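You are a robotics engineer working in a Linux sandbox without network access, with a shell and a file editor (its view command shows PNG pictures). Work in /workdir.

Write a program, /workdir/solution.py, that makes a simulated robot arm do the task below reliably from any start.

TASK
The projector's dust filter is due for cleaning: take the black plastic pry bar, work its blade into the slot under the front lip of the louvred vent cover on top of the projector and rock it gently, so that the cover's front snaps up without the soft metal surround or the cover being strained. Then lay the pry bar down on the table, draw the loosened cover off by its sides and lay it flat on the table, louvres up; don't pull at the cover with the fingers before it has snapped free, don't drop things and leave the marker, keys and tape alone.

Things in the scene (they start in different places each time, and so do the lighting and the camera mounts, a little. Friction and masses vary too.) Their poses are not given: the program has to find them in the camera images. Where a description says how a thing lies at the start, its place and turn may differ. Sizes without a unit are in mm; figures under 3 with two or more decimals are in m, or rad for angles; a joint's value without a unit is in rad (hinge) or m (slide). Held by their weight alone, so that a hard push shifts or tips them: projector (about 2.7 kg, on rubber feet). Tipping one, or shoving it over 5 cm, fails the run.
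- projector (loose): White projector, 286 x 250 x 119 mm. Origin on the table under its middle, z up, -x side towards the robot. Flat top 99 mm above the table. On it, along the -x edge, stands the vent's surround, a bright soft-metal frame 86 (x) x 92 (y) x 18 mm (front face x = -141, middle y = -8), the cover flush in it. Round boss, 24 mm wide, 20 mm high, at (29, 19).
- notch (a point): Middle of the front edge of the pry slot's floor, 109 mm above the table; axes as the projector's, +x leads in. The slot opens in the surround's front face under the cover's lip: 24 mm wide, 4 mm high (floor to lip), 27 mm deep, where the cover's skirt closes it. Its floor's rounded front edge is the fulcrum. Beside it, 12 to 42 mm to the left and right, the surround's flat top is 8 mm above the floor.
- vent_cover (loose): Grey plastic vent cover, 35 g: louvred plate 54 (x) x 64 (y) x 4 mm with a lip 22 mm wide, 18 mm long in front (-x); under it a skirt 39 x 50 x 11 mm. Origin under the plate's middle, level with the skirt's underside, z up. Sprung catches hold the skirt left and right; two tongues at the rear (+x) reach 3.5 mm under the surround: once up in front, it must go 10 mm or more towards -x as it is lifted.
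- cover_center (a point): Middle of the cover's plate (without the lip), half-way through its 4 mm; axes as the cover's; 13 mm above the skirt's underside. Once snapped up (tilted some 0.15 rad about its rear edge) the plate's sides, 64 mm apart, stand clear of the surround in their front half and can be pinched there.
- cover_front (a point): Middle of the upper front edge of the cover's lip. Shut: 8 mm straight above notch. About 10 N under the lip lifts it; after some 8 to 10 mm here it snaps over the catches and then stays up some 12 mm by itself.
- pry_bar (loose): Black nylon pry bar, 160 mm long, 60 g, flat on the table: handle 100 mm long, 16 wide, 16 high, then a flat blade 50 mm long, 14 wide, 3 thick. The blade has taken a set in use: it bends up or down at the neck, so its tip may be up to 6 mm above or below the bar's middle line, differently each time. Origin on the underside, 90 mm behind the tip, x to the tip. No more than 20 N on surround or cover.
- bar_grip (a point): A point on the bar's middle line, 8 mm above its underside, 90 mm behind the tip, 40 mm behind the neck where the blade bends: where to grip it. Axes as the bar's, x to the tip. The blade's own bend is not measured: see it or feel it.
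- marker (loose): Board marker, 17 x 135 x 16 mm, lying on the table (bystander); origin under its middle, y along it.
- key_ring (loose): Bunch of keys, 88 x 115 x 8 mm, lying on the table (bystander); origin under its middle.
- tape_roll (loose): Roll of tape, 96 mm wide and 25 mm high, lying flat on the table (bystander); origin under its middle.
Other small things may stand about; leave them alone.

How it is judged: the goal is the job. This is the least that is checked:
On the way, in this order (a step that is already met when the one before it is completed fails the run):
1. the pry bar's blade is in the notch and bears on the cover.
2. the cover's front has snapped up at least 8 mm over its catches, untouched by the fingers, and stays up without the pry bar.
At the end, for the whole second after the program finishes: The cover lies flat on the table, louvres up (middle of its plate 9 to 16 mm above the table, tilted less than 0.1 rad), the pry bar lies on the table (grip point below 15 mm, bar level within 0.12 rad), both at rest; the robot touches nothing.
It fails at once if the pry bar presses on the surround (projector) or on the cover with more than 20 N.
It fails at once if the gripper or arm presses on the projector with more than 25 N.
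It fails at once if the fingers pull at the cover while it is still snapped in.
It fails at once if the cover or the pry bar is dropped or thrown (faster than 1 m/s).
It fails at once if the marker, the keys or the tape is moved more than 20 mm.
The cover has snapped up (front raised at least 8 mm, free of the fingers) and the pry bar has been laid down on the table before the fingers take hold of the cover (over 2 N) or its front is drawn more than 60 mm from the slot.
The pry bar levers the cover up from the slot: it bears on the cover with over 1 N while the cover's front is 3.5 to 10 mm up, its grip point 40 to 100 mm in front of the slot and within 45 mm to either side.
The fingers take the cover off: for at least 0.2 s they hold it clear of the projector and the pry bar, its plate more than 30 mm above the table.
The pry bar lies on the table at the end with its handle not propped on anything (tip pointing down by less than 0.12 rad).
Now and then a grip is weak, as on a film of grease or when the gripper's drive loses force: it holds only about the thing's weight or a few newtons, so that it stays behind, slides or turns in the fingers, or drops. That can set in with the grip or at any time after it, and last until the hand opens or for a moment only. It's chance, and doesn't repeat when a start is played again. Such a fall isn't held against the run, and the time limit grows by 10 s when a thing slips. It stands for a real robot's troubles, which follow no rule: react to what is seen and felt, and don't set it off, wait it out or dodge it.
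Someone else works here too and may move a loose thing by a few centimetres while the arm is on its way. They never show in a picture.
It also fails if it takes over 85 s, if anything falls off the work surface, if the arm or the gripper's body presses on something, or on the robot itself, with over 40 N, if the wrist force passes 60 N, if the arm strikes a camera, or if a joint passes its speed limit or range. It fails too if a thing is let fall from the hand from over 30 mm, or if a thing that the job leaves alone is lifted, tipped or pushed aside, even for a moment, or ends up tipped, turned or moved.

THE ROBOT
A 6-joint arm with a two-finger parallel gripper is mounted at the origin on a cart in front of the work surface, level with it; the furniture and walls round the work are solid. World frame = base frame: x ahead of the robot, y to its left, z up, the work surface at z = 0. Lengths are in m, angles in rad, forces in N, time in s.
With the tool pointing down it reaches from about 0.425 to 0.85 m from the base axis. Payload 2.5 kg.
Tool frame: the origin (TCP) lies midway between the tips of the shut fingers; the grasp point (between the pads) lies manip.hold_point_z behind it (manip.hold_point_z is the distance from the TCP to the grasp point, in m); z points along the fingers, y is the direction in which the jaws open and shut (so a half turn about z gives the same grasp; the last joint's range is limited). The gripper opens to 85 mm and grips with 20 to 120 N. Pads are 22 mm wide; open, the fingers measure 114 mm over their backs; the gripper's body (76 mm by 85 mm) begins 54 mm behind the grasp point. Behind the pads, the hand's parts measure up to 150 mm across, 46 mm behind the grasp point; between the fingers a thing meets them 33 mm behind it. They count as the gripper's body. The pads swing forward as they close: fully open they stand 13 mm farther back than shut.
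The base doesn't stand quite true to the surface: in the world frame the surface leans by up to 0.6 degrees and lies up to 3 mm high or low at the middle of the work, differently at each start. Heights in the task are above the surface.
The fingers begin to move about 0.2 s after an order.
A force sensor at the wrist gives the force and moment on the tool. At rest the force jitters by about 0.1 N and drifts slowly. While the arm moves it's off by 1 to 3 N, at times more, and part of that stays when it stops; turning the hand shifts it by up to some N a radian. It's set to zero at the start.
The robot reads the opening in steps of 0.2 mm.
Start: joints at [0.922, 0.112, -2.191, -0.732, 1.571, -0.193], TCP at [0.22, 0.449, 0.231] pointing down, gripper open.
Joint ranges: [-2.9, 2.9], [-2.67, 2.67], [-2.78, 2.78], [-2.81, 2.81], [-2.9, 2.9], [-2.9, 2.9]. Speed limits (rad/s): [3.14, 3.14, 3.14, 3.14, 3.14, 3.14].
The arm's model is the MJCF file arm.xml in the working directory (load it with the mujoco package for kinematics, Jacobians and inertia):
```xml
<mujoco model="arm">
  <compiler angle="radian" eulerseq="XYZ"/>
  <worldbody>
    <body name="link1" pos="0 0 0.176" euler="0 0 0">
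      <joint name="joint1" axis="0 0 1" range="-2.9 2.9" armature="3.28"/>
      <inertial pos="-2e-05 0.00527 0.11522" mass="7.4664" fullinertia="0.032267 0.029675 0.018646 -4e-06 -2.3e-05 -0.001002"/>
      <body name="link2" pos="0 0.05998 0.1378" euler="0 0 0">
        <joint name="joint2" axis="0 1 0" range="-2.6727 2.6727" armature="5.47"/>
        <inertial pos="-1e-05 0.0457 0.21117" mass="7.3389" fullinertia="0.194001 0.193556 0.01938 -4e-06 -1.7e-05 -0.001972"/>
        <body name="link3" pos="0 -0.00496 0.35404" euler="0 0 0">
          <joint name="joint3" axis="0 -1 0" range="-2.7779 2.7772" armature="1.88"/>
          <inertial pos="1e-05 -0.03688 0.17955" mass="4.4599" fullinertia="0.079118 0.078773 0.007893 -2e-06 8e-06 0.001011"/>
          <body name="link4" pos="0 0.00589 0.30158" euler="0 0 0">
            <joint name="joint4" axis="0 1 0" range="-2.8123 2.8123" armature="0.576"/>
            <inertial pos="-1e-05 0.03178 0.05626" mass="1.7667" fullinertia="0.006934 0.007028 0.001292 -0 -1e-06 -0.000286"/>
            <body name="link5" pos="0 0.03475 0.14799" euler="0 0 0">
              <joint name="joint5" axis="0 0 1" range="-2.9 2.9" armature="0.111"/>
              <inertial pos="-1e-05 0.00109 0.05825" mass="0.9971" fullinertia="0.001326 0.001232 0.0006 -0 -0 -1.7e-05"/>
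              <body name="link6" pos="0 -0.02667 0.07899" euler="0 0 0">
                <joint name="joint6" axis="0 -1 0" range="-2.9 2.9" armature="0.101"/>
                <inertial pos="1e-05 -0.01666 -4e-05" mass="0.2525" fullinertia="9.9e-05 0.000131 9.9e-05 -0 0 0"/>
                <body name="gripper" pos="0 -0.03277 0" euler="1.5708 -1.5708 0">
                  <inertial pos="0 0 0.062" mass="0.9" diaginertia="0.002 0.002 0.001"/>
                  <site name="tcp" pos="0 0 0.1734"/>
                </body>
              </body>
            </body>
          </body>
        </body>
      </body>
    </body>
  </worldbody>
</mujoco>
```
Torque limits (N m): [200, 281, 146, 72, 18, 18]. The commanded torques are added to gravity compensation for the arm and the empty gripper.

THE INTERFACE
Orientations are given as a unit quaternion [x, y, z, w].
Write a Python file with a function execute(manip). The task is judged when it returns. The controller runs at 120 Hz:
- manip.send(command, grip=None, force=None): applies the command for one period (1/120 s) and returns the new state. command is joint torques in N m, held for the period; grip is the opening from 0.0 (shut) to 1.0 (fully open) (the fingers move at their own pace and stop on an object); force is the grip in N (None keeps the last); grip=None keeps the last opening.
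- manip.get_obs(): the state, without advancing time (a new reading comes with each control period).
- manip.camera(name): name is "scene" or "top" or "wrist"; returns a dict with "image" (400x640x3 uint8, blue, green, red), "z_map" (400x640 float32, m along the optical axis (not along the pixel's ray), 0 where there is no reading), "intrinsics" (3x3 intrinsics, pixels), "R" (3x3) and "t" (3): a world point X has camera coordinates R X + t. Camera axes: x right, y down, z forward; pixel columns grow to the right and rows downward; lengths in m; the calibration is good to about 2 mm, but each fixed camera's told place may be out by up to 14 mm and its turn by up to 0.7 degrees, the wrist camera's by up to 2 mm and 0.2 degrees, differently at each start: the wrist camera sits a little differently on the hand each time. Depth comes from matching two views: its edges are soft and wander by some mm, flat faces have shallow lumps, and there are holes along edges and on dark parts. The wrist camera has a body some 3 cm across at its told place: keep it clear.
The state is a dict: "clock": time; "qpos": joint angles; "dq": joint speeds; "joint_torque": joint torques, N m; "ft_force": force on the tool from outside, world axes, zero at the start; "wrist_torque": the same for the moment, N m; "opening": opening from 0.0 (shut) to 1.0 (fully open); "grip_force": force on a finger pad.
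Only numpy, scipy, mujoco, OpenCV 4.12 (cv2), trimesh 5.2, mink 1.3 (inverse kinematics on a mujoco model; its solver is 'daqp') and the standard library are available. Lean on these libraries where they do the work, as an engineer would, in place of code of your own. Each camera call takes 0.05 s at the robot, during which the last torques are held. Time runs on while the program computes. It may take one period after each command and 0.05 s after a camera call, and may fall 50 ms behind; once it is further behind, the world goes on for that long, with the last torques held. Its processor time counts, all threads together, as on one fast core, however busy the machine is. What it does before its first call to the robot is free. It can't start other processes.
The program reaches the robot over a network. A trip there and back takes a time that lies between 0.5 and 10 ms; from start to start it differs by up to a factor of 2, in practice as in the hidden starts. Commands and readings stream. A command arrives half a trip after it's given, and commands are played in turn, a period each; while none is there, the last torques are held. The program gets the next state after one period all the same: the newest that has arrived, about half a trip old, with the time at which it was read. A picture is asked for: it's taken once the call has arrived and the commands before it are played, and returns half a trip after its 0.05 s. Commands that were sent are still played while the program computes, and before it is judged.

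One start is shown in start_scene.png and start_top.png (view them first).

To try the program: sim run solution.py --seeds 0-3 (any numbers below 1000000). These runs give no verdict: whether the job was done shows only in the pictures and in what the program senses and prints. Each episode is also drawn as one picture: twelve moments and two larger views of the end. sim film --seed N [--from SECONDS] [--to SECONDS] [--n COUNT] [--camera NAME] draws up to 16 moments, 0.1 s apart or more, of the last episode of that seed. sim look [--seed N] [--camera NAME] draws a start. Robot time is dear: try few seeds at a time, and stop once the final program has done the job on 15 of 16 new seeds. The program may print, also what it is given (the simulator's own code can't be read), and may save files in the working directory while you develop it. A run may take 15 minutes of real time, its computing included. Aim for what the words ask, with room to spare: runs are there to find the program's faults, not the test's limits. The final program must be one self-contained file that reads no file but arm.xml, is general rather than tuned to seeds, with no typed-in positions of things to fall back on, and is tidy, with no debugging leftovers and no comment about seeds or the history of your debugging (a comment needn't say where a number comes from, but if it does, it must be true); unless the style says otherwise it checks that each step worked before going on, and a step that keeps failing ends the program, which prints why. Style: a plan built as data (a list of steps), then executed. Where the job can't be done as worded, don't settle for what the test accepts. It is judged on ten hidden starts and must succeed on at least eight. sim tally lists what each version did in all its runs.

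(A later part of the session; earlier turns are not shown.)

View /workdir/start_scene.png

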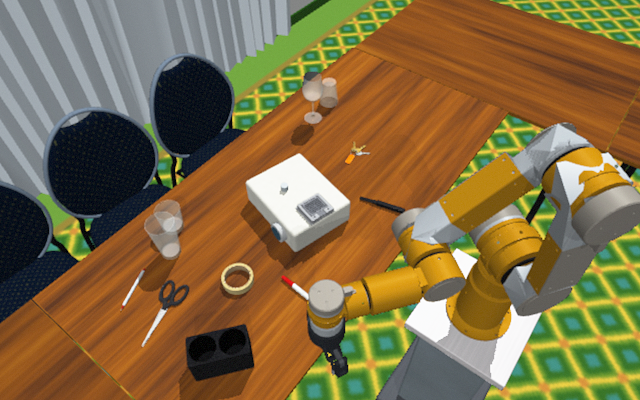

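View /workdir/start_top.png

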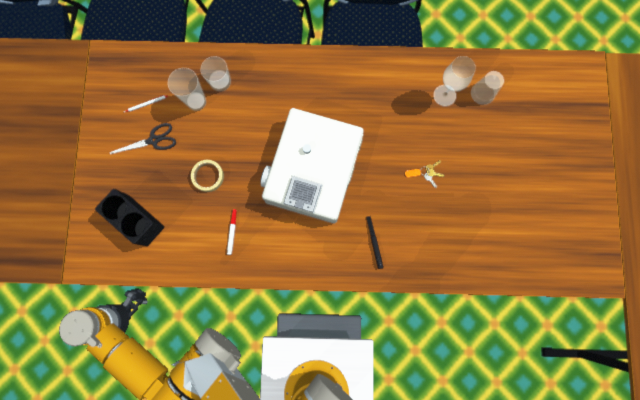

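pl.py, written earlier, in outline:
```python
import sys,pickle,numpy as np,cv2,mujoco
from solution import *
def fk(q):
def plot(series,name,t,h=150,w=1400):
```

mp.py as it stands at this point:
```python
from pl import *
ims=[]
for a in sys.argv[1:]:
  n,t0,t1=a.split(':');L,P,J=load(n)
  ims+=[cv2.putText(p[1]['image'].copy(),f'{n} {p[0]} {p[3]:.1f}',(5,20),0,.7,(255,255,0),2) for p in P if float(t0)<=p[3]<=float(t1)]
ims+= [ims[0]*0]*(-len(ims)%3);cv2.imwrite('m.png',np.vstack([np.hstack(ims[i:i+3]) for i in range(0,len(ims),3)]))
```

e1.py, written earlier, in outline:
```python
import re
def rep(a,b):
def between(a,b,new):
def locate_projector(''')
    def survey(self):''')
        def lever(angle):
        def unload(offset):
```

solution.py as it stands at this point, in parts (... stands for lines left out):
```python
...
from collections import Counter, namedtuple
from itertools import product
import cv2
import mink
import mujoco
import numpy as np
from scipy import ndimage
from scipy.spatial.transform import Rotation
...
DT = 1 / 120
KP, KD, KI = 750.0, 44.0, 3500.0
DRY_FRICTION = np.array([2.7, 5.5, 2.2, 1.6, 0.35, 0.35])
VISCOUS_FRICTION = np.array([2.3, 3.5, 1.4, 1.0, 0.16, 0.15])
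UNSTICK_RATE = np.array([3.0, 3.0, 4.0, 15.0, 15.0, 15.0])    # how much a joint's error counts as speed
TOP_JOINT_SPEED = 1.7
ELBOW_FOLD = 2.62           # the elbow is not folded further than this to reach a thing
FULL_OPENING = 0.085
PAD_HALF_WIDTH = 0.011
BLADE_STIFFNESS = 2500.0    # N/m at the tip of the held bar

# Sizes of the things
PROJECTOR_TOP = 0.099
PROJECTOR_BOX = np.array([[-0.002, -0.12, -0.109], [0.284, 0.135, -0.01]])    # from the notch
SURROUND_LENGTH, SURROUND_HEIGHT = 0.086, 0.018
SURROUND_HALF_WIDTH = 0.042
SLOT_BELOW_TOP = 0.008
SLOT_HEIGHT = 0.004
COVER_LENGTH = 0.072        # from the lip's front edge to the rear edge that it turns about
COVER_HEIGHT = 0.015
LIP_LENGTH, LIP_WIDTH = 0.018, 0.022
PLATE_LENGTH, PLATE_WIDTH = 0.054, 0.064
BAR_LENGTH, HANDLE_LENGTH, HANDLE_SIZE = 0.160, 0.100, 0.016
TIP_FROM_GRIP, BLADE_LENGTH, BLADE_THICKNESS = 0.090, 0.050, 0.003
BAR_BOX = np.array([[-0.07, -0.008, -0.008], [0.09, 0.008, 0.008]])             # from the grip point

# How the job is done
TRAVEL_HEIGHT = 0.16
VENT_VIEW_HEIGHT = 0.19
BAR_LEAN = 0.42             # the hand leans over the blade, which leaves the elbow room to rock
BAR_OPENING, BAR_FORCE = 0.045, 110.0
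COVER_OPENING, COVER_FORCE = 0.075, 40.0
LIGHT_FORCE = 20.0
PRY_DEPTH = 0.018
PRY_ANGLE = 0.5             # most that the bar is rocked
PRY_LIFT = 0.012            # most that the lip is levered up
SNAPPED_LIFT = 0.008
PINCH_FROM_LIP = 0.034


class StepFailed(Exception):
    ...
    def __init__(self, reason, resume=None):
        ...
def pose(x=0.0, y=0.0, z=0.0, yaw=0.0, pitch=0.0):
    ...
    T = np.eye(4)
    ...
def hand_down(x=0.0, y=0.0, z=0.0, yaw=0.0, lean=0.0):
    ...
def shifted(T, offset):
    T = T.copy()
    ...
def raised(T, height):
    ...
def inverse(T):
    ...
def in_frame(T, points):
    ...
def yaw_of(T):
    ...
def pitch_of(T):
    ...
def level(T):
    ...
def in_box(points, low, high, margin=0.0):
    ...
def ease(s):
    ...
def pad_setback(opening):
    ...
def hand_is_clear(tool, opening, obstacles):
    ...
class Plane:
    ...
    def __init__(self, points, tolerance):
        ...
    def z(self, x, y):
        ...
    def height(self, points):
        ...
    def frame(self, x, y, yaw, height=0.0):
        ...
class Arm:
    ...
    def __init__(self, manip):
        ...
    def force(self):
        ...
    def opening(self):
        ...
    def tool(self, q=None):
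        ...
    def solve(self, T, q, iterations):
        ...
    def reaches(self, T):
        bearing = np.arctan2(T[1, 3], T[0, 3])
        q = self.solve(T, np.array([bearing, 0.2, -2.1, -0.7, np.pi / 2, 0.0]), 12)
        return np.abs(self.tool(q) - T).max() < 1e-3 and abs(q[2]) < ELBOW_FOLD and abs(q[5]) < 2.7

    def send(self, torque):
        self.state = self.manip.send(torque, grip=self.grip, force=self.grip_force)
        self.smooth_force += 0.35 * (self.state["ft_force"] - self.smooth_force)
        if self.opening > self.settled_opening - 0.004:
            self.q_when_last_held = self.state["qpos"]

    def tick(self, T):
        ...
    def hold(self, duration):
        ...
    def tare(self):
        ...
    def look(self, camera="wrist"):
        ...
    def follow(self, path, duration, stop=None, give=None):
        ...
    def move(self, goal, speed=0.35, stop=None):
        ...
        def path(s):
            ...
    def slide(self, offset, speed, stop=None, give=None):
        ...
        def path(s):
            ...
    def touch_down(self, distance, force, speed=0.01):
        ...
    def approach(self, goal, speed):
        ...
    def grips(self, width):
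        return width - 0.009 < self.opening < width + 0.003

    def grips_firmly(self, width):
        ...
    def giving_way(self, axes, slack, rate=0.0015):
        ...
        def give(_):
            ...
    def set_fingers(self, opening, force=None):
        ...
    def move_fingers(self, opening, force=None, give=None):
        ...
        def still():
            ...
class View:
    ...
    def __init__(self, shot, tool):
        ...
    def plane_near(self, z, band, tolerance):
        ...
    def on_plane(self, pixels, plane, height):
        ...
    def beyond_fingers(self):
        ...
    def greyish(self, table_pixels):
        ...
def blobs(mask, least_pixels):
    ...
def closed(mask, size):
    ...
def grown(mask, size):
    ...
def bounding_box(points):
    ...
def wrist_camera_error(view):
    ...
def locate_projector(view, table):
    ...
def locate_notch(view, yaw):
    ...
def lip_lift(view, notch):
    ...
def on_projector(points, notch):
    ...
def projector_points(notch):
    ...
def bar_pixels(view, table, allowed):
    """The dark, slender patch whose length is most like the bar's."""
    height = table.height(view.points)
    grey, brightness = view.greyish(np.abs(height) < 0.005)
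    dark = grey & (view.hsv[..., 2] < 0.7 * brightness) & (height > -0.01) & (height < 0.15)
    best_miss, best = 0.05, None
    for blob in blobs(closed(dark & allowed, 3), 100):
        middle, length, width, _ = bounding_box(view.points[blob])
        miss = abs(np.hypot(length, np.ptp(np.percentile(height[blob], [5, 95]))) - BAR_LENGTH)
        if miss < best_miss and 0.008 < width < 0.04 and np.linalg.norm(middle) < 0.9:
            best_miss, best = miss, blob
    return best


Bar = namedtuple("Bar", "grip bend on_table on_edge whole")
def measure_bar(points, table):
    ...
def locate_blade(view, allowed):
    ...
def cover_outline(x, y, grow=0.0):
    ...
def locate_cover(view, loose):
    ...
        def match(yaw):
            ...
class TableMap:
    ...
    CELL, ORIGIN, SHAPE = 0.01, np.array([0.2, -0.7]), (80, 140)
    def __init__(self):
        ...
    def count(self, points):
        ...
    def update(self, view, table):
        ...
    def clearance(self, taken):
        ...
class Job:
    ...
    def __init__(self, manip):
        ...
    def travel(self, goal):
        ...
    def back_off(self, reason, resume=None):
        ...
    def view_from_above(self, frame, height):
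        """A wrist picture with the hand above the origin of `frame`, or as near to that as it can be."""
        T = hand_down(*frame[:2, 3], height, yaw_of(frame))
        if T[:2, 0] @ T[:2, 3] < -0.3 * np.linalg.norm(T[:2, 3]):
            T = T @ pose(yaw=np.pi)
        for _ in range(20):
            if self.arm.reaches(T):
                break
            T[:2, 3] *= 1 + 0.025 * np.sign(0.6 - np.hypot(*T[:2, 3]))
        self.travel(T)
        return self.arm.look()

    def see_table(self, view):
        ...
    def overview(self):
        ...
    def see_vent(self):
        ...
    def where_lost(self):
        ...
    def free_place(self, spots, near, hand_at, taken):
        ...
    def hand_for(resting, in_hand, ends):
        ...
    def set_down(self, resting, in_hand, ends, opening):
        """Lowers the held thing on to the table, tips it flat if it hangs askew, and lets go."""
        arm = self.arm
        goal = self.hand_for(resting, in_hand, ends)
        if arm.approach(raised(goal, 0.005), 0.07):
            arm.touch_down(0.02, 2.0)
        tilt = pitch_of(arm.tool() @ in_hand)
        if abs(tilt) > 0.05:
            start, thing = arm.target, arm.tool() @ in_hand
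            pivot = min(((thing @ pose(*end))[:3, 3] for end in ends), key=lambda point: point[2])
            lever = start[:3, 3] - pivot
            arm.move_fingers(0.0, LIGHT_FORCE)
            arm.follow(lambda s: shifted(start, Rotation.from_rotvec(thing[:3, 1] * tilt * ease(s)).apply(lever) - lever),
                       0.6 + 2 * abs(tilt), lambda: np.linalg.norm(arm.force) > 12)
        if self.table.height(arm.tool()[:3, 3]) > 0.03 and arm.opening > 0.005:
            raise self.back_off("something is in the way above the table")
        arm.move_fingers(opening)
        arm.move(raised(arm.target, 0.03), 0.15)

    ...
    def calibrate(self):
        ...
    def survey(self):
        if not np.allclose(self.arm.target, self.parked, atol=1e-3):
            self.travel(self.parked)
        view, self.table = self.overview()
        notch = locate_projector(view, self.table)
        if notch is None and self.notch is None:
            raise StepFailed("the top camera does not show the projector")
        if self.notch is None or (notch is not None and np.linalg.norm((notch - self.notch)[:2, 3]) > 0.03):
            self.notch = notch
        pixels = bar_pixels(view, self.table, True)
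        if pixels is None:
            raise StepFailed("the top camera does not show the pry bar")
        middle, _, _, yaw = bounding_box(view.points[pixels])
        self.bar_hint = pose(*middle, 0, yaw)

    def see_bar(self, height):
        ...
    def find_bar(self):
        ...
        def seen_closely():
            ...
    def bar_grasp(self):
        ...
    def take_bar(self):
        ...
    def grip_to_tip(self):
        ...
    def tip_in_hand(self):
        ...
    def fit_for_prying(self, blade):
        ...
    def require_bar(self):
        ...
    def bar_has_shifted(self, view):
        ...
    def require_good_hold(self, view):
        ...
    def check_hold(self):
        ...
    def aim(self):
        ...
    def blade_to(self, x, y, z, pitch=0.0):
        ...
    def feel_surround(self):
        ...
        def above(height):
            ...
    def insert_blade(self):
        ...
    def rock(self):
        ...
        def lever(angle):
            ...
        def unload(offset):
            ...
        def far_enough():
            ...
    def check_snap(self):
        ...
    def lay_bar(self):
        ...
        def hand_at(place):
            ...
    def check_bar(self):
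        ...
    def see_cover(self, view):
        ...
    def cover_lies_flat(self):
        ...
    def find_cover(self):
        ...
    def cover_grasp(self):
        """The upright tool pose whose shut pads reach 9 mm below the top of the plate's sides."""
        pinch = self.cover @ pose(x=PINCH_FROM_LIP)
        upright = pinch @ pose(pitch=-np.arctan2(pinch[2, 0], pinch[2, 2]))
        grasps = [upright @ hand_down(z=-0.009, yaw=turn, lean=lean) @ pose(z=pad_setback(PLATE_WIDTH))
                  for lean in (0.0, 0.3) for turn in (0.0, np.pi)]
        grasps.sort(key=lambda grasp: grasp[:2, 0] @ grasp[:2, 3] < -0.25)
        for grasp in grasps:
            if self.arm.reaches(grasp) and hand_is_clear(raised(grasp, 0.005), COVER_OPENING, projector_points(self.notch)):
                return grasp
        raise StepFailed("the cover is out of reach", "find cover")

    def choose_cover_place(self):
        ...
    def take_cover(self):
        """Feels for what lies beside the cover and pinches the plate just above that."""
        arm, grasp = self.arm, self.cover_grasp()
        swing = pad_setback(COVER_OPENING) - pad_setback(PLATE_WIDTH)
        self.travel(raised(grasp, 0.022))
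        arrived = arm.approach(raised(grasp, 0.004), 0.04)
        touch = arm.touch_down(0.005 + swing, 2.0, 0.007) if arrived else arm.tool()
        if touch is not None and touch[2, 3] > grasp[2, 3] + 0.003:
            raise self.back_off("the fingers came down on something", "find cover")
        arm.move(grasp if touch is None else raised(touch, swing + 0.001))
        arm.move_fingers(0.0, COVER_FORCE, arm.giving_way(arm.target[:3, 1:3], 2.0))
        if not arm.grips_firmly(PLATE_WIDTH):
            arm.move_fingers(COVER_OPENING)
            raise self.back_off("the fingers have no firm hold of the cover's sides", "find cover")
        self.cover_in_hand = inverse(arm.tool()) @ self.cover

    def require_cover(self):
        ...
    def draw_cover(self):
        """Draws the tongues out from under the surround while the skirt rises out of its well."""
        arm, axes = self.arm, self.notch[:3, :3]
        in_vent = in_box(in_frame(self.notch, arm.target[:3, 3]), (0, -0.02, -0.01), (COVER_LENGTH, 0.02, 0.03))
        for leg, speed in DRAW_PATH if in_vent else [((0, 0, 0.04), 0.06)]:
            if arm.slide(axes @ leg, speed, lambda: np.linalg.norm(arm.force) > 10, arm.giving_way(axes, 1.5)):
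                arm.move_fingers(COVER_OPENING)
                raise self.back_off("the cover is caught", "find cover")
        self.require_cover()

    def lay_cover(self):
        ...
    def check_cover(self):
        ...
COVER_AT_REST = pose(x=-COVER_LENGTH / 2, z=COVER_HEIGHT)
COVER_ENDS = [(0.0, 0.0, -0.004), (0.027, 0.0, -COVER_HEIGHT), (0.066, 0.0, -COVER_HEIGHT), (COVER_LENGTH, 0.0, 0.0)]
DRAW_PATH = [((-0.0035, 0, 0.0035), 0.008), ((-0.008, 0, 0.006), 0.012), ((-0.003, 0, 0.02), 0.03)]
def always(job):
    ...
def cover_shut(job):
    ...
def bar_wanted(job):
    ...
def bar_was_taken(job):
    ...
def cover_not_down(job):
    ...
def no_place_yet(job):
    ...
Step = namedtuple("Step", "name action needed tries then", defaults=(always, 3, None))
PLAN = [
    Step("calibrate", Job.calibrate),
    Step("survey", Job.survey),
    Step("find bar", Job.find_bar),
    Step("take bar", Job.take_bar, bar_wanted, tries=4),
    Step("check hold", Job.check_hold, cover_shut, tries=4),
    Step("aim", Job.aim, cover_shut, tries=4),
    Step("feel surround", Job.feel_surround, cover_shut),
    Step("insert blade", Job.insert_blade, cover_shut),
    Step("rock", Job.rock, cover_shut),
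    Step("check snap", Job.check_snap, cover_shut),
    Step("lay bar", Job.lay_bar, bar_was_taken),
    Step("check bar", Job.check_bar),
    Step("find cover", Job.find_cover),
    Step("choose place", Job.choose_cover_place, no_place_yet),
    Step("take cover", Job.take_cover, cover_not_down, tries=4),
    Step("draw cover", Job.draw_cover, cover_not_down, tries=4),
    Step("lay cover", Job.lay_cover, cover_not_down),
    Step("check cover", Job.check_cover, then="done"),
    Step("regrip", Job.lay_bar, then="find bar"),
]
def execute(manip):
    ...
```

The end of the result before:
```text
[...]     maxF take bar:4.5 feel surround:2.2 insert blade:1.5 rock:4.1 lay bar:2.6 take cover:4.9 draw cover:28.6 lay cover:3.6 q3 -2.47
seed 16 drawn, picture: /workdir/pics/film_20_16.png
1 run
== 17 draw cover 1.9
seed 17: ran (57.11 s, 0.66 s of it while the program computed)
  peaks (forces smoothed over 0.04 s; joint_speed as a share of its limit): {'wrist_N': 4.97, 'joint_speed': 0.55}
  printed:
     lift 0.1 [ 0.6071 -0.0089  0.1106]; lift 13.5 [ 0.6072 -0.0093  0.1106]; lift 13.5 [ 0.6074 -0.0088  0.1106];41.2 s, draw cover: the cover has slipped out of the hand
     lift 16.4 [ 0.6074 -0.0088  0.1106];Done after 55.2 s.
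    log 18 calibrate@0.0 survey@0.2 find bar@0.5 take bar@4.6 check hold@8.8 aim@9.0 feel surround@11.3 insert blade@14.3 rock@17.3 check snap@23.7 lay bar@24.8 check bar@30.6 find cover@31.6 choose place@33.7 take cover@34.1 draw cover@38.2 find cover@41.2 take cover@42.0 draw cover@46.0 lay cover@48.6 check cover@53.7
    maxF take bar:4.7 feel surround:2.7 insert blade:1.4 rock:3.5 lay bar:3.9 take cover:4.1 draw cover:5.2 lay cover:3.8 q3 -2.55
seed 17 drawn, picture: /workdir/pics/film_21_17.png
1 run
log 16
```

```bash
cd /workdir; python -c "
from pl import *
L,P,J=load(16);print(J[-1][2]['bar_hint'],J[-1][2]['notch'])
for l in L[::12]+L[-8:]:print(round(l['clock'],2),l['qpos'],l['T'][:3,3],round(yaw_of(l['T']),2),l['F'])
"; python mp.py 16:0:5; python pl.py 17 37.5 42 x;python mp.py 16:0:5 17:41:44 18:41:43
```

View /workdir/pics/film_19_15.png

View /workdir/m.png

View /workdir/m2.png

```text
[[-0.4468 -0.8947  0.      0.0525]
 [ 0.8947 -0.4468  0.      0.0231]
 [ 0.      0.      1.      0.    ]
 [ 0.      0.      0.      1.    ]] [[ 0.9579  0.2871  0.      0.6107]
 [-0.2871  0.9579  0.      0.0792]
 [ 0.      0.      1.      0.109 ]
 [ 0.      0.      0.      1.    ]]
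0.01 [ 0.9225  0.1164 -2.1984 -0.7269  1.5708 -0.1925] [0.2172 0.4452 0.2246] 1.12 [-0.0877  0.0038 -0.0639]
0.11 [ 0.9225  0.1163 -2.1983 -0.7269  1.5708 -0.1925] [0.2172 0.4452 0.2246] 1.12 [0.0116 0.0191 0.0364]
0.21 [ 0.9225  0.1164 -2.1984 -0.7269  1.5708 -0.1925] [0.2172 0.4452 0.2246] 1.12 [ 0.0414 -0.0152 -0.0432]
0.36 [ 0.9225  0.1164 -2.1984 -0.7269  1.5708 -0.1925] [0.2172 0.4452 0.2246] 1.12 [ 0.0284  0.0503 -0.0527]
0.46 [ 0.9225  0.1164 -2.1983 -0.7269  1.5708 -0.1925] [0.2172 0.4452 0.2246] 1.12 [ 0.0553  0.0993 -0.089 ]
0.62 [ 0.9224  0.1162 -2.1984 -0.7269  1.5709 -0.1925] [0.2173 0.445  0.2246] 1.12 [-0.1156  0.2024 -0.0266]
0.72 [ 0.9203  0.1134 -2.2014 -0.7269  1.5709 -0.1969] [0.2176 0.4438 0.2246] 1.12 [0.1434 0.2416 0.1077]
0.82 [ 0.915   0.1065 -2.209  -0.7276  1.5709 -0.208 ] [0.2184 0.4407 0.2248] 1.12 [-0.454   0.5349 -0.1359]
0.92 [ 0.9053  0.0938 -2.2226 -0.729   1.5706 -0.2281] [0.2198 0.4349 0.2251] 1.13 [0.3012 0.3088 0.018 ]
1.02 [ 0.8905  0.0741 -2.2434 -0.7304  1.5698 -0.259 ] [0.2219 0.426  0.2255] 1.15 [-0.0637  0.2531 -0.2552]
1.12 [ 0.8697  0.0461 -2.2717 -0.7311  1.5691 -0.3018] [0.2245 0.4137 0.2261] 1.17 [0.6795 0.6883 0.116 ]
1.22 [ 0.8429  0.0093 -2.3073 -0.731   1.5683 -0.357 ] [0.2272 0.3979 0.2269] 1.2 [-0.023   1.0433 -0.1405]
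1.32 [ 0.8096 -0.0375 -2.3496 -0.7273  1.5673 -0.425 ] [0.2298 0.3788 0.2279] 1.23 [-0.0723  1.0854 -0.0245]
1.42 [ 0.77   -0.0953 -2.397  -0.7181  1.5664 -0.5051] [0.2318 0.3567 0.229 ] 1.28 [-0.0083  0.1568 -1.1696]
1.52 [ 0.7241 -0.1652 -2.4486 -0.7005  1.5656 -0.597 ] [0.2327 0.3319 0.2303] 1.32 [ 0.8426  0.1014 -0.3582]
1.62 [ 0.6721 -0.2492 -2.5013 -0.6707  1.5649 -0.6996] [0.232  0.3051 0.2317] 1.37 [ 1.6302 -0.52   -0.0211]
1.72 [ 0.6142 -0.3491 -2.5528 -0.6237  1.5644 -0.8119] [0.2293 0.2769 0.2332] 1.43 [0.8158 0.3687 0.1581]
1.82 [ 0.5504 -0.4675 -2.5995 -0.5537  1.5641 -0.9329] [0.2244 0.2481 0.2348] 1.48 [ 0.9996 -0.1447 -0.0936]
1.92 [ 0.481  -0.6057 -2.6379 -0.4554  1.5641 -1.0613] [0.2173 0.2194 0.2364] 1.54 [-0.258   0.4701 -0.6735]
2.02 [ 0.4058 -0.7626 -2.664  -0.3262  1.5641 -1.196 ] [0.2079 0.1917 0.238 ] 1.6 [-0.8307 -1.0944  1.0244]
2.12 [ 0.3245 -0.9323 -2.675  -0.169   1.5641 -1.3362] [0.1966 0.1655 0.2397] 1.66 [-1.4267  0.5372  0.2528]
2.22 [ 0.237  -1.1044 -2.6705  0.0066  1.5642 -1.4811] [0.1838 0.1415 0.2413] 1.72 [-0.6046  0.1517  0.068 ]
2.32 [ 0.1424 -1.2661 -2.6509  0.1867  1.5657 -1.6303] [0.1701 0.1199 0.2428] 1.77 [-1.1116 -1.187  -0.3769]
2.42 [ 0.0401 -1.4081 -2.62    0.3589  1.5668 -1.7836] [0.1559 0.1011 0.2442] 1.82 [-0.1443 -0.4516 -0.0429]
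2.45 [ 0.0041 -1.4503 -2.6078  0.413   1.5672 -1.8356] [0.1512 0.0955 0.2446] 1.84 [-0.3526  0.0261  0.2948]
2.46 [-0.0051 -1.4603 -2.6047  0.4262  1.5672 -1.8487] [0.1501 0.0941 0.2447] 1.84 [-0.1914  0.2464  0.2171]
2.47 [-0.0143 -1.4703 -2.6015  0.4394  1.5673 -1.8618] [0.1489 0.0928 0.2448] 1.85 [-0.0853  0.35    0.3854]
2.48 [-0.0236 -1.4801 -2.5982  0.4523  1.5674 -1.8749] [0.1478 0.0914 0.2449] 1.85 [0.0515 0.2622 0.3304]
2.48 [-0.033  -1.4897 -2.5949  0.4652  1.5674 -1.8881] [0.1466 0.0901 0.2451] 1.86 [0.1551 0.1115 0.332 ]
2.49 [-0.0424 -1.4991 -2.5916  0.4778  1.5675 -1.9013] [0.1455 0.0888 0.2452] 1.86 [0.0464 0.1152 0.4537]
2.5 [-0.0519 -1.5084 -2.5882  0.4904  1.5676 -1.9145] [0.1443 0.0876 0.2453] 1.86 [0.0694 0.1495 0.5812]
2.51 [-0.0613 -1.5173 -2.5861  0.4969  1.5717 -1.9294] [0.1432 0.0863 0.2454] 1.87 [57.1827  0.2267 -8.0347]
```

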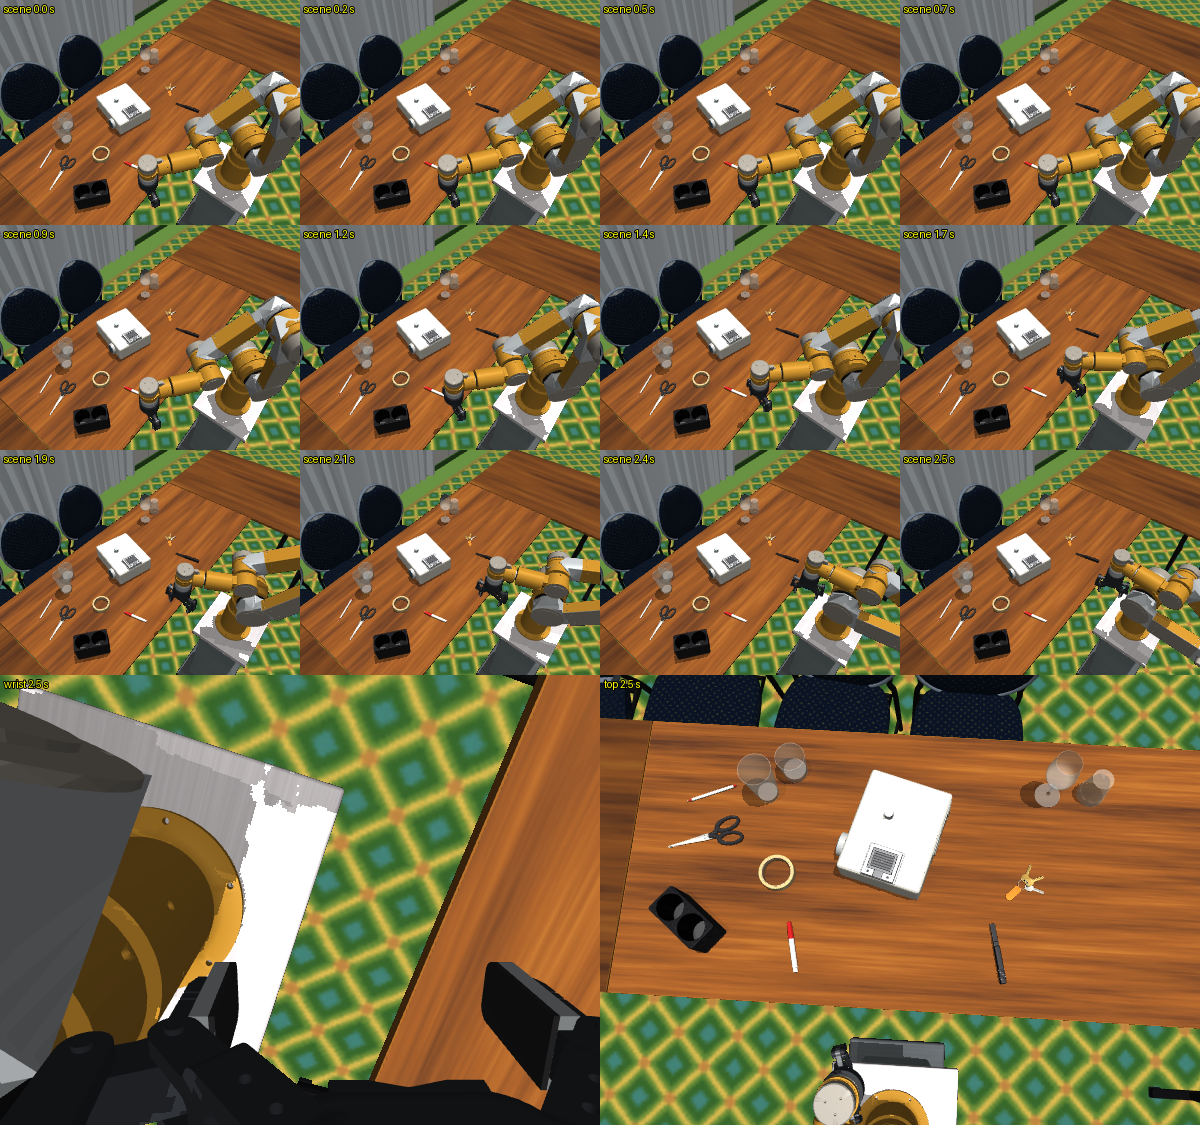

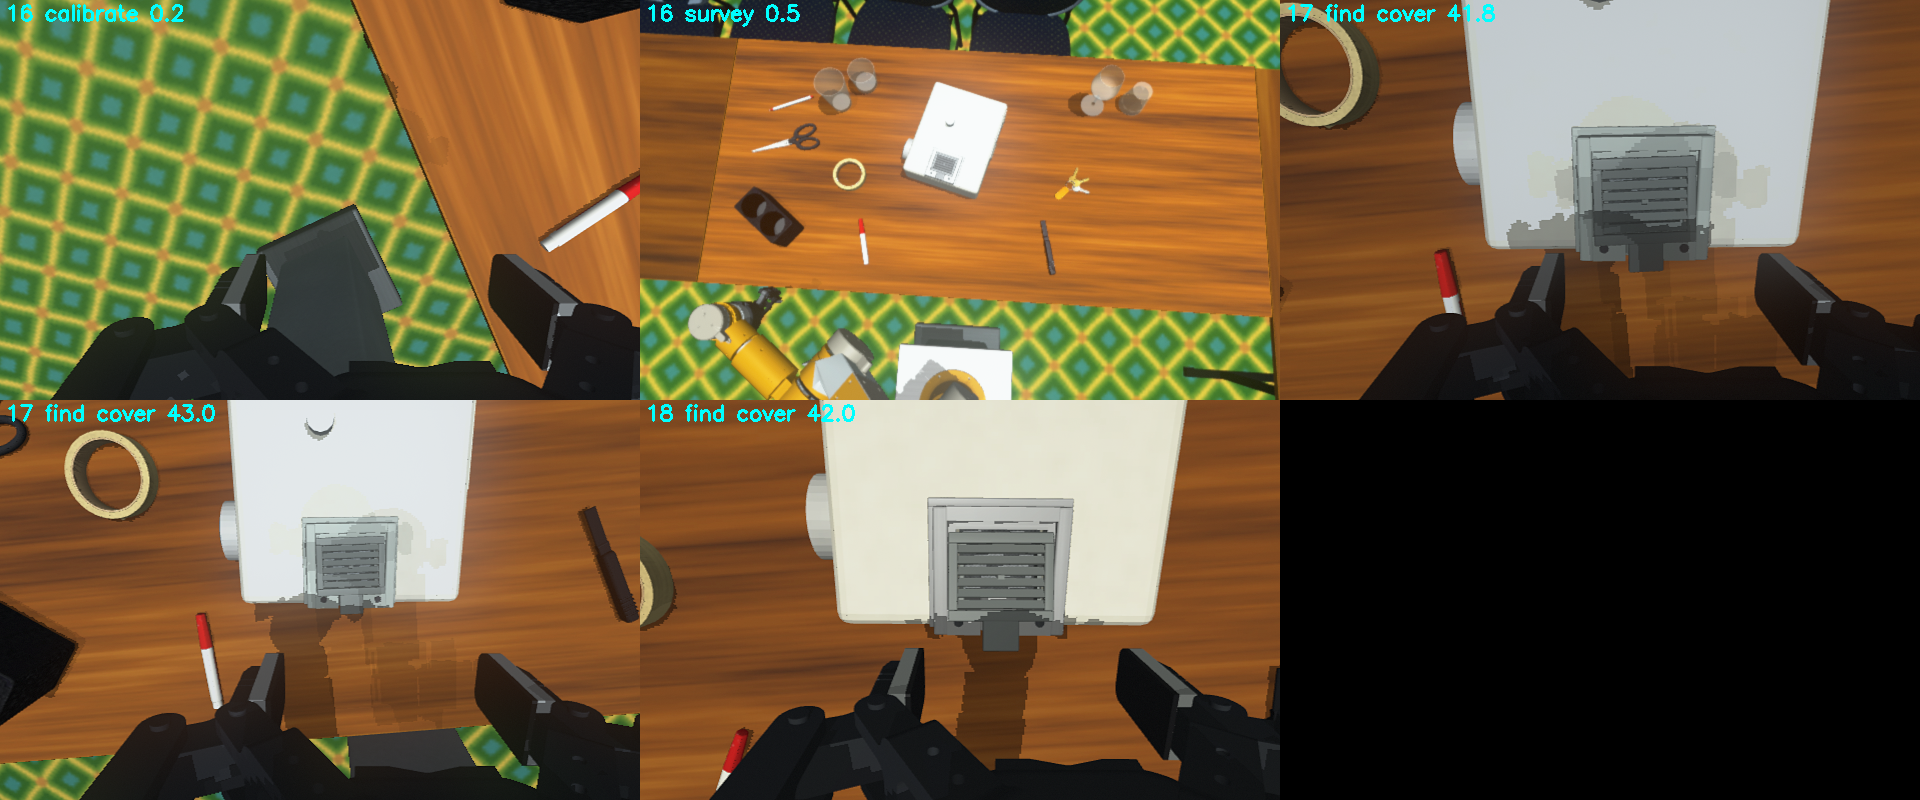

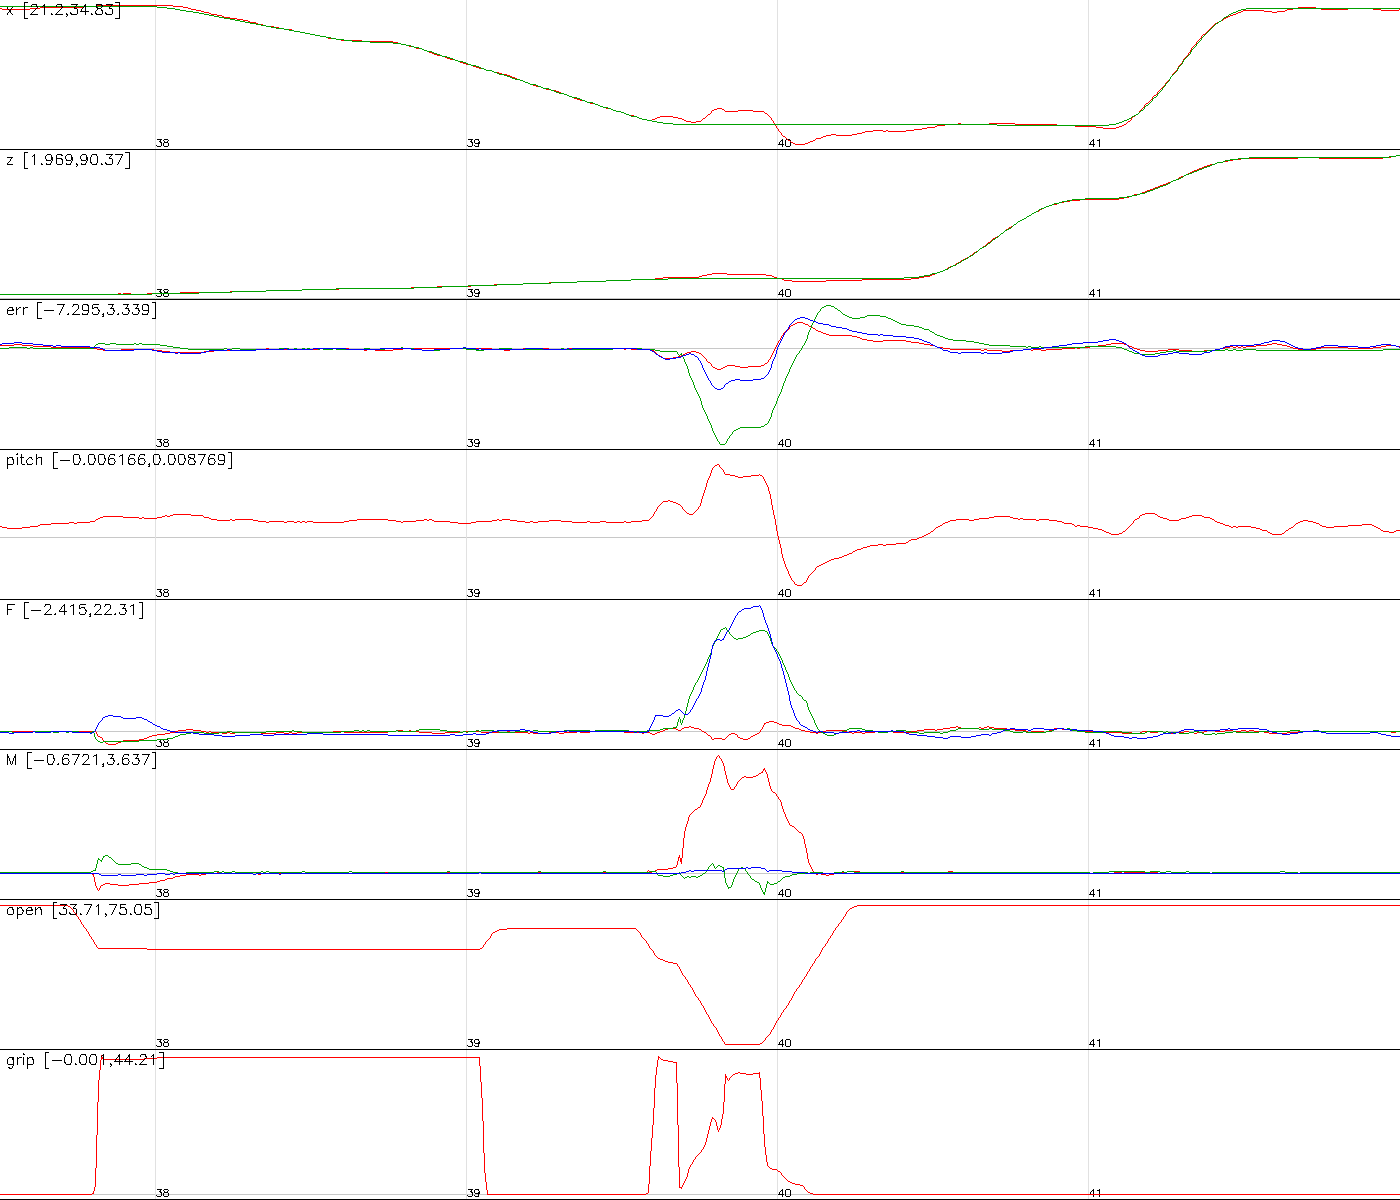

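```bash
cd /workdir; cat > e6.py <<'E'
import e1
from e1 import rep,between
rep('''        if miss < best_miss and 0.008 < width < 0.04 and np.linalg.norm(middle) < 0.9:
            best_miss, best = miss, blob
''','''        if miss < best_miss and 0.008 < width < 0.04 and 0.33 < np.linalg.norm(middle) < 0.9:
            border = grown(blob, 9) & ~grown(blob, 5)
            if np.mean(bare[border]) > 0.4 or np.median(height[blob]) > PROJECTOR_TOP:
                best_miss, best = miss, blob
''')
rep("    best_miss, best = 0.05, None\n","    bare = ~grey & (np.abs(height) < 0.012)\n    best_miss, best = 0.05, None\n")
rep("The dark, slender patch whose length is most like the bar's.","The dark, slender patch over the table or on the projector whose length is most like the bar's.")
rep("        return np.abs(self.tool(q) - T).max() < 1e-3 and abs(q[2]) < ELBOW_FOLD and abs(q[5]) < 2.7",
"""        return (np.hypot(*T[:2, 3]) > LEAST_RADIUS and np.abs(self.tool(q) - T).max() < 1e-3
                and abs(q[2]) < ELBOW_FOLD and abs(q[5]) < 2.7)""")
rep("FULL_OPENING = 0.085\n","LEAST_RADIUS = 0.34\nFULL_OPENING = 0.085\n")
rep('''            if self.arm.reaches(T):
                break
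            T[:2, 3] *= 1 + 0.025 * np.sign(0.6 - np.hypot(*T[:2, 3]))
        self.travel(T)
        return self.arm.look()
''','''            if self.arm.reaches(T):
                self.travel(T)
                return self.arm.look()
            T[:2, 3] *= 1 + 0.025 * np.sign(0.6 - np.hypot(*T[:2, 3]))
        raise StepFailed("the place to look at is out of reach")
''')
rep("        pixels = bar_pixels(view, self.table, True)\n",'''        pixels = bar_pixels(view, self.table, self.table.height(view.points) < 0.03)
        if pixels is None:
            pixels = bar_pixels(view, self.table, True)
''')
rep("self.settled_opening - 0.004","self.settled_opening - 0.002")
rep('''        return width - 0.009 < self.opening < width + 0.003
''','''        """Whether a thing of this width is between the pads, which yield a little to it."""
        return width - 0.004 - self.grip_force / 30000 < self.opening < width + 0.003
''')
rep("arm.move_fingers(0.0, COVER_FORCE,","arm.move_fingers(COVER_SHUT, COVER_FORCE,")
rep("LIGHT_FORCE = 20.0\n","COVER_SHUT = 0.056          # shutting further would swing the pads down on to a cover that has slipped\nLIGHT_FORCE = 20.0\n")
rep("arm.move_fingers(0.0, LIGHT_FORCE)","arm.move_fingers(arm.grip * FULL_OPENING, LIGHT_FORCE)")
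rep("arm.opening > 0.005","arm.state[\"grip_force\"] > 0.1")
rep('''        for leg, speed in DRAW_PATH if in_vent else [((0, 0, 0.04), 0.06)]:
            if arm.slide(axes @ leg, speed, lambda: np.linalg.norm(arm.force) > 10, arm.giving_way(axes, 1.5)):
                arm.move_fingers(COVER_OPENING)
                raise self.back_off("the cover is caught", "find cover")
        self.require_cover()
''','''
        def gone_wrong():
            return np.linalg.norm(arm.force) > 10 or not arm.grips(PLATE_WIDTH)

        for leg, speed in DRAW_PATH if in_vent else [((0, 0, 0.04), 0.06)]:
            if arm.slide(axes @ leg, speed, gone_wrong, arm.giving_way(axes, 1.5)):
                arm.move_fingers(COVER_OPENING)
                raise self.back_off("the cover is caught or has slipped", "find cover")
''')
open('solution.py','w').write(e1.s)
E
python e6.py; cat > p2.py <<'E'
import numpy as np, pickle, glob
def execute(manip):
    o=manip.get_obs();D={'obs':o,'top':manip.camera('top'),'wrist':manip.camera('wrist')}
    pickle.dump(D,open('d/s%d.pkl'%int(abs(D['top']['t'][0])*1e9),'wb'))
E
sim run p2.py --seeds 15,100-139 | tail -1
cat > t8.py <<'E'
from pl import *
import glob
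ims=[]
for f in sorted(glob.glob('d/s*.pkl')):
    D=pickle.load(open(f,'rb'));v=View(D['top'],np.eye(4));tb=v.plane_near(0,.04,.004);N=locate_projector(v,tb);px=bar_pixels(v,tb,tb.height(v.points)<.03)
    b=None if px is None else bounding_box(v.points[px])
    print(None if N is None else np.r_[N[:2,3],yaw_of(N)],b and np.r_[b[0],b[1:]],wrist_camera_error(View(D['wrist'],fk(D['obs']['qpos']))))
    im=D['top']['image'].copy()
    if b: im[px]=(0,255,0)
    ims.append(cv2.resize(im[40:320,60:580],None,fx=.6,fy=.6))
ims+= [ims[0]*0]*(-len(ims)%6);cv2.imwrite('m.png',np.vstack([np.hstack(ims[i:i+6]) for i in range(0,len(ims),6)]))
L,P,J=load(17);N=J[-1][2]['notch']
for name,shot,tool,t in P:
  if name=='find cover':
    v=View(shot,tool);tb=v.plane_near(0,.012,.001);ab=tb.height(v.points)
    a=v.beyond_fingers()&(ab>.0025)&(ab<.17)&~on_projector(v.points,N);g=v.greyish(abs(ab)<.005)[0]
    c=locate_cover(v,a&g);print(t,c if c is None else inverse(N)@c)
    if 41<t<42:
      im=shot['image'].copy();im[a&g]=(0,255,0);im[a&~g]=(0,0,255);cv2.imwrite('m2.png',im)
E
python t8.py
```

View /workdir/m.png

View /workdir/m2.png

```text
41 run
[ 0.4682  0.1502 -0.3248] None [ 0.0009 -0.001   0.    ]
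[0.5803 0.0011 0.2634] None [ 0.0013 -0.0045  0.    ]
[0.5187 0.0595 0.2317] None [ 0.002  -0.0031  0.    ]
[ 0.5492 -0.052   0.1479] None [ 0.0014 -0.0023  0.    ]
[ 0.5496 -0.0717  0.2875] None [-0.0001 -0.0028  0.    ]
[ 0.6074  0.0817 -0.2902] None [ 0.0007 -0.0039  0.    ]
[ 0.5667 -0.0932 -0.1969] None [ 0.0003 -0.0024  0.    ]
[ 0.4975 -0.0136  0.1933] None [-0.0005 -0.0013  0.    ]
[ 0.5168 -0.0286 -0.2742] None [-0.0007 -0.0028  0.    ]
[ 0.5645 -0.0602 -0.1886] None [-0.0002 -0.0018  0.    ]
[ 0.5295 -0.0491 -0.1099] None [-0.001  -0.0023  0.    ]
[ 0.5176 -0.0563 -0.011 ] None [-0.0007 -0.0022  0.    ]
[ 0.5573  0.0209 -0.0471] None [ 0.0005 -0.0018  0.    ]
[ 0.5934 -0.0473  0.0481] None [-0.0006 -0.0019  0.    ]
[ 0.4952 -0.114  -0.0834] None [ 0.0014 -0.0021  0.    ]
[ 0.5105 -0.0071  0.2063] None [-0.0003 -0.0029  0.    ]
[ 0.5896 -0.153   0.0339] None [ 0.0006 -0.0032  0.    ]
[0.5762 0.0577 0.002 ] None [ 0.0018 -0.0022  0.    ]
[ 0.5101 -0.1823  0.0781] None [ 0.0001 -0.0019  0.    ]
[ 0.585  -0.073   0.2373] None [-0.0002 -0.0027  0.    ]
[ 0.553   0.1042 -0.2289] None [-0.0006 -0.0027  0.    ]
[ 0.587  -0.0726 -0.2793] None [-0.001  -0.0023  0.    ]
[0.4791 0.0563 0.0228] None [ 0.0022 -0.0015  0.    ]
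[ 0.5543 -0.0229 -0.0507] None [ 0.001  -0.0037  0.    ]
[ 0.5618 -0.1014  0.1894] None [ 0.0004 -0.0013  0.    ]
[ 0.5167 -0.0042  0.0868] None [ 0.0004 -0.0016  0.    ]
[0.5318 0.0071 0.1068] None [-0.0009 -0.002   0.    ]
[ 0.5824  0.0892 -0.2276] None [-0.0016 -0.0017  0.    ]
[ 0.5462 -0.1434  0.0338] None [ 0.0022 -0.0021  0.    ]
[ 0.5885  0.0196 -0.1161] None [ 0.0014 -0.0026  0.    ]
[ 0.5541 -0.1095  0.0334] None [ 0.0017 -0.001   0.    ]
[ 0.5039  0.0499 -0.082 ] None [-0.0004 -0.0006  0.    ]
[0.5042 0.0835 0.2956] None [ 0.    -0.003  0.   ]
[ 0.5173 -0.0054 -0.0094] None [ 0.0007 -0.0005  0.    ]
[ 0.6067 -0.0239 -0.1833] None [ 0.0009 -0.0029  0.    ]
[ 0.5701 -0.0192 -0.111 ] None [ 0.0007 -0.0002  0.    ]
[ 0.5708 -0.1817  0.1189] None [-0.0002 -0.0021  0.    ]
[0.5866 0.0224 0.1356] None [ 0.0015 -0.0035  0.    ]
[ 0.5482  0.1304 -0.1883] None [ 0.0006 -0.0013  0.    ]
[ 0.5985  0.0947 -0.0526] None [ 0.0016 -0.0009  0.    ]
[ 0.5114  0.0661 -0.2215] None [ 0.0011 -0.0028  0.    ]
33.5417 [[ 0.9795 -0.002   0.2016  0.0013]
 [-0.0002  0.9999  0.0106  0.0009]
 [-0.2016 -0.0104  0.9794  0.0213]
 [ 0.      0.      0.      1.    ]]
41.7667 None
42.9917 [[ 0.9852 -0.0888  0.1465 -0.0038]
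 [ 0.0977  0.9937 -0.0541 -0.0062]
 [-0.1408  0.0676  0.9877  0.0188]
 [ 0.      0.      0.      1.    ]]
```

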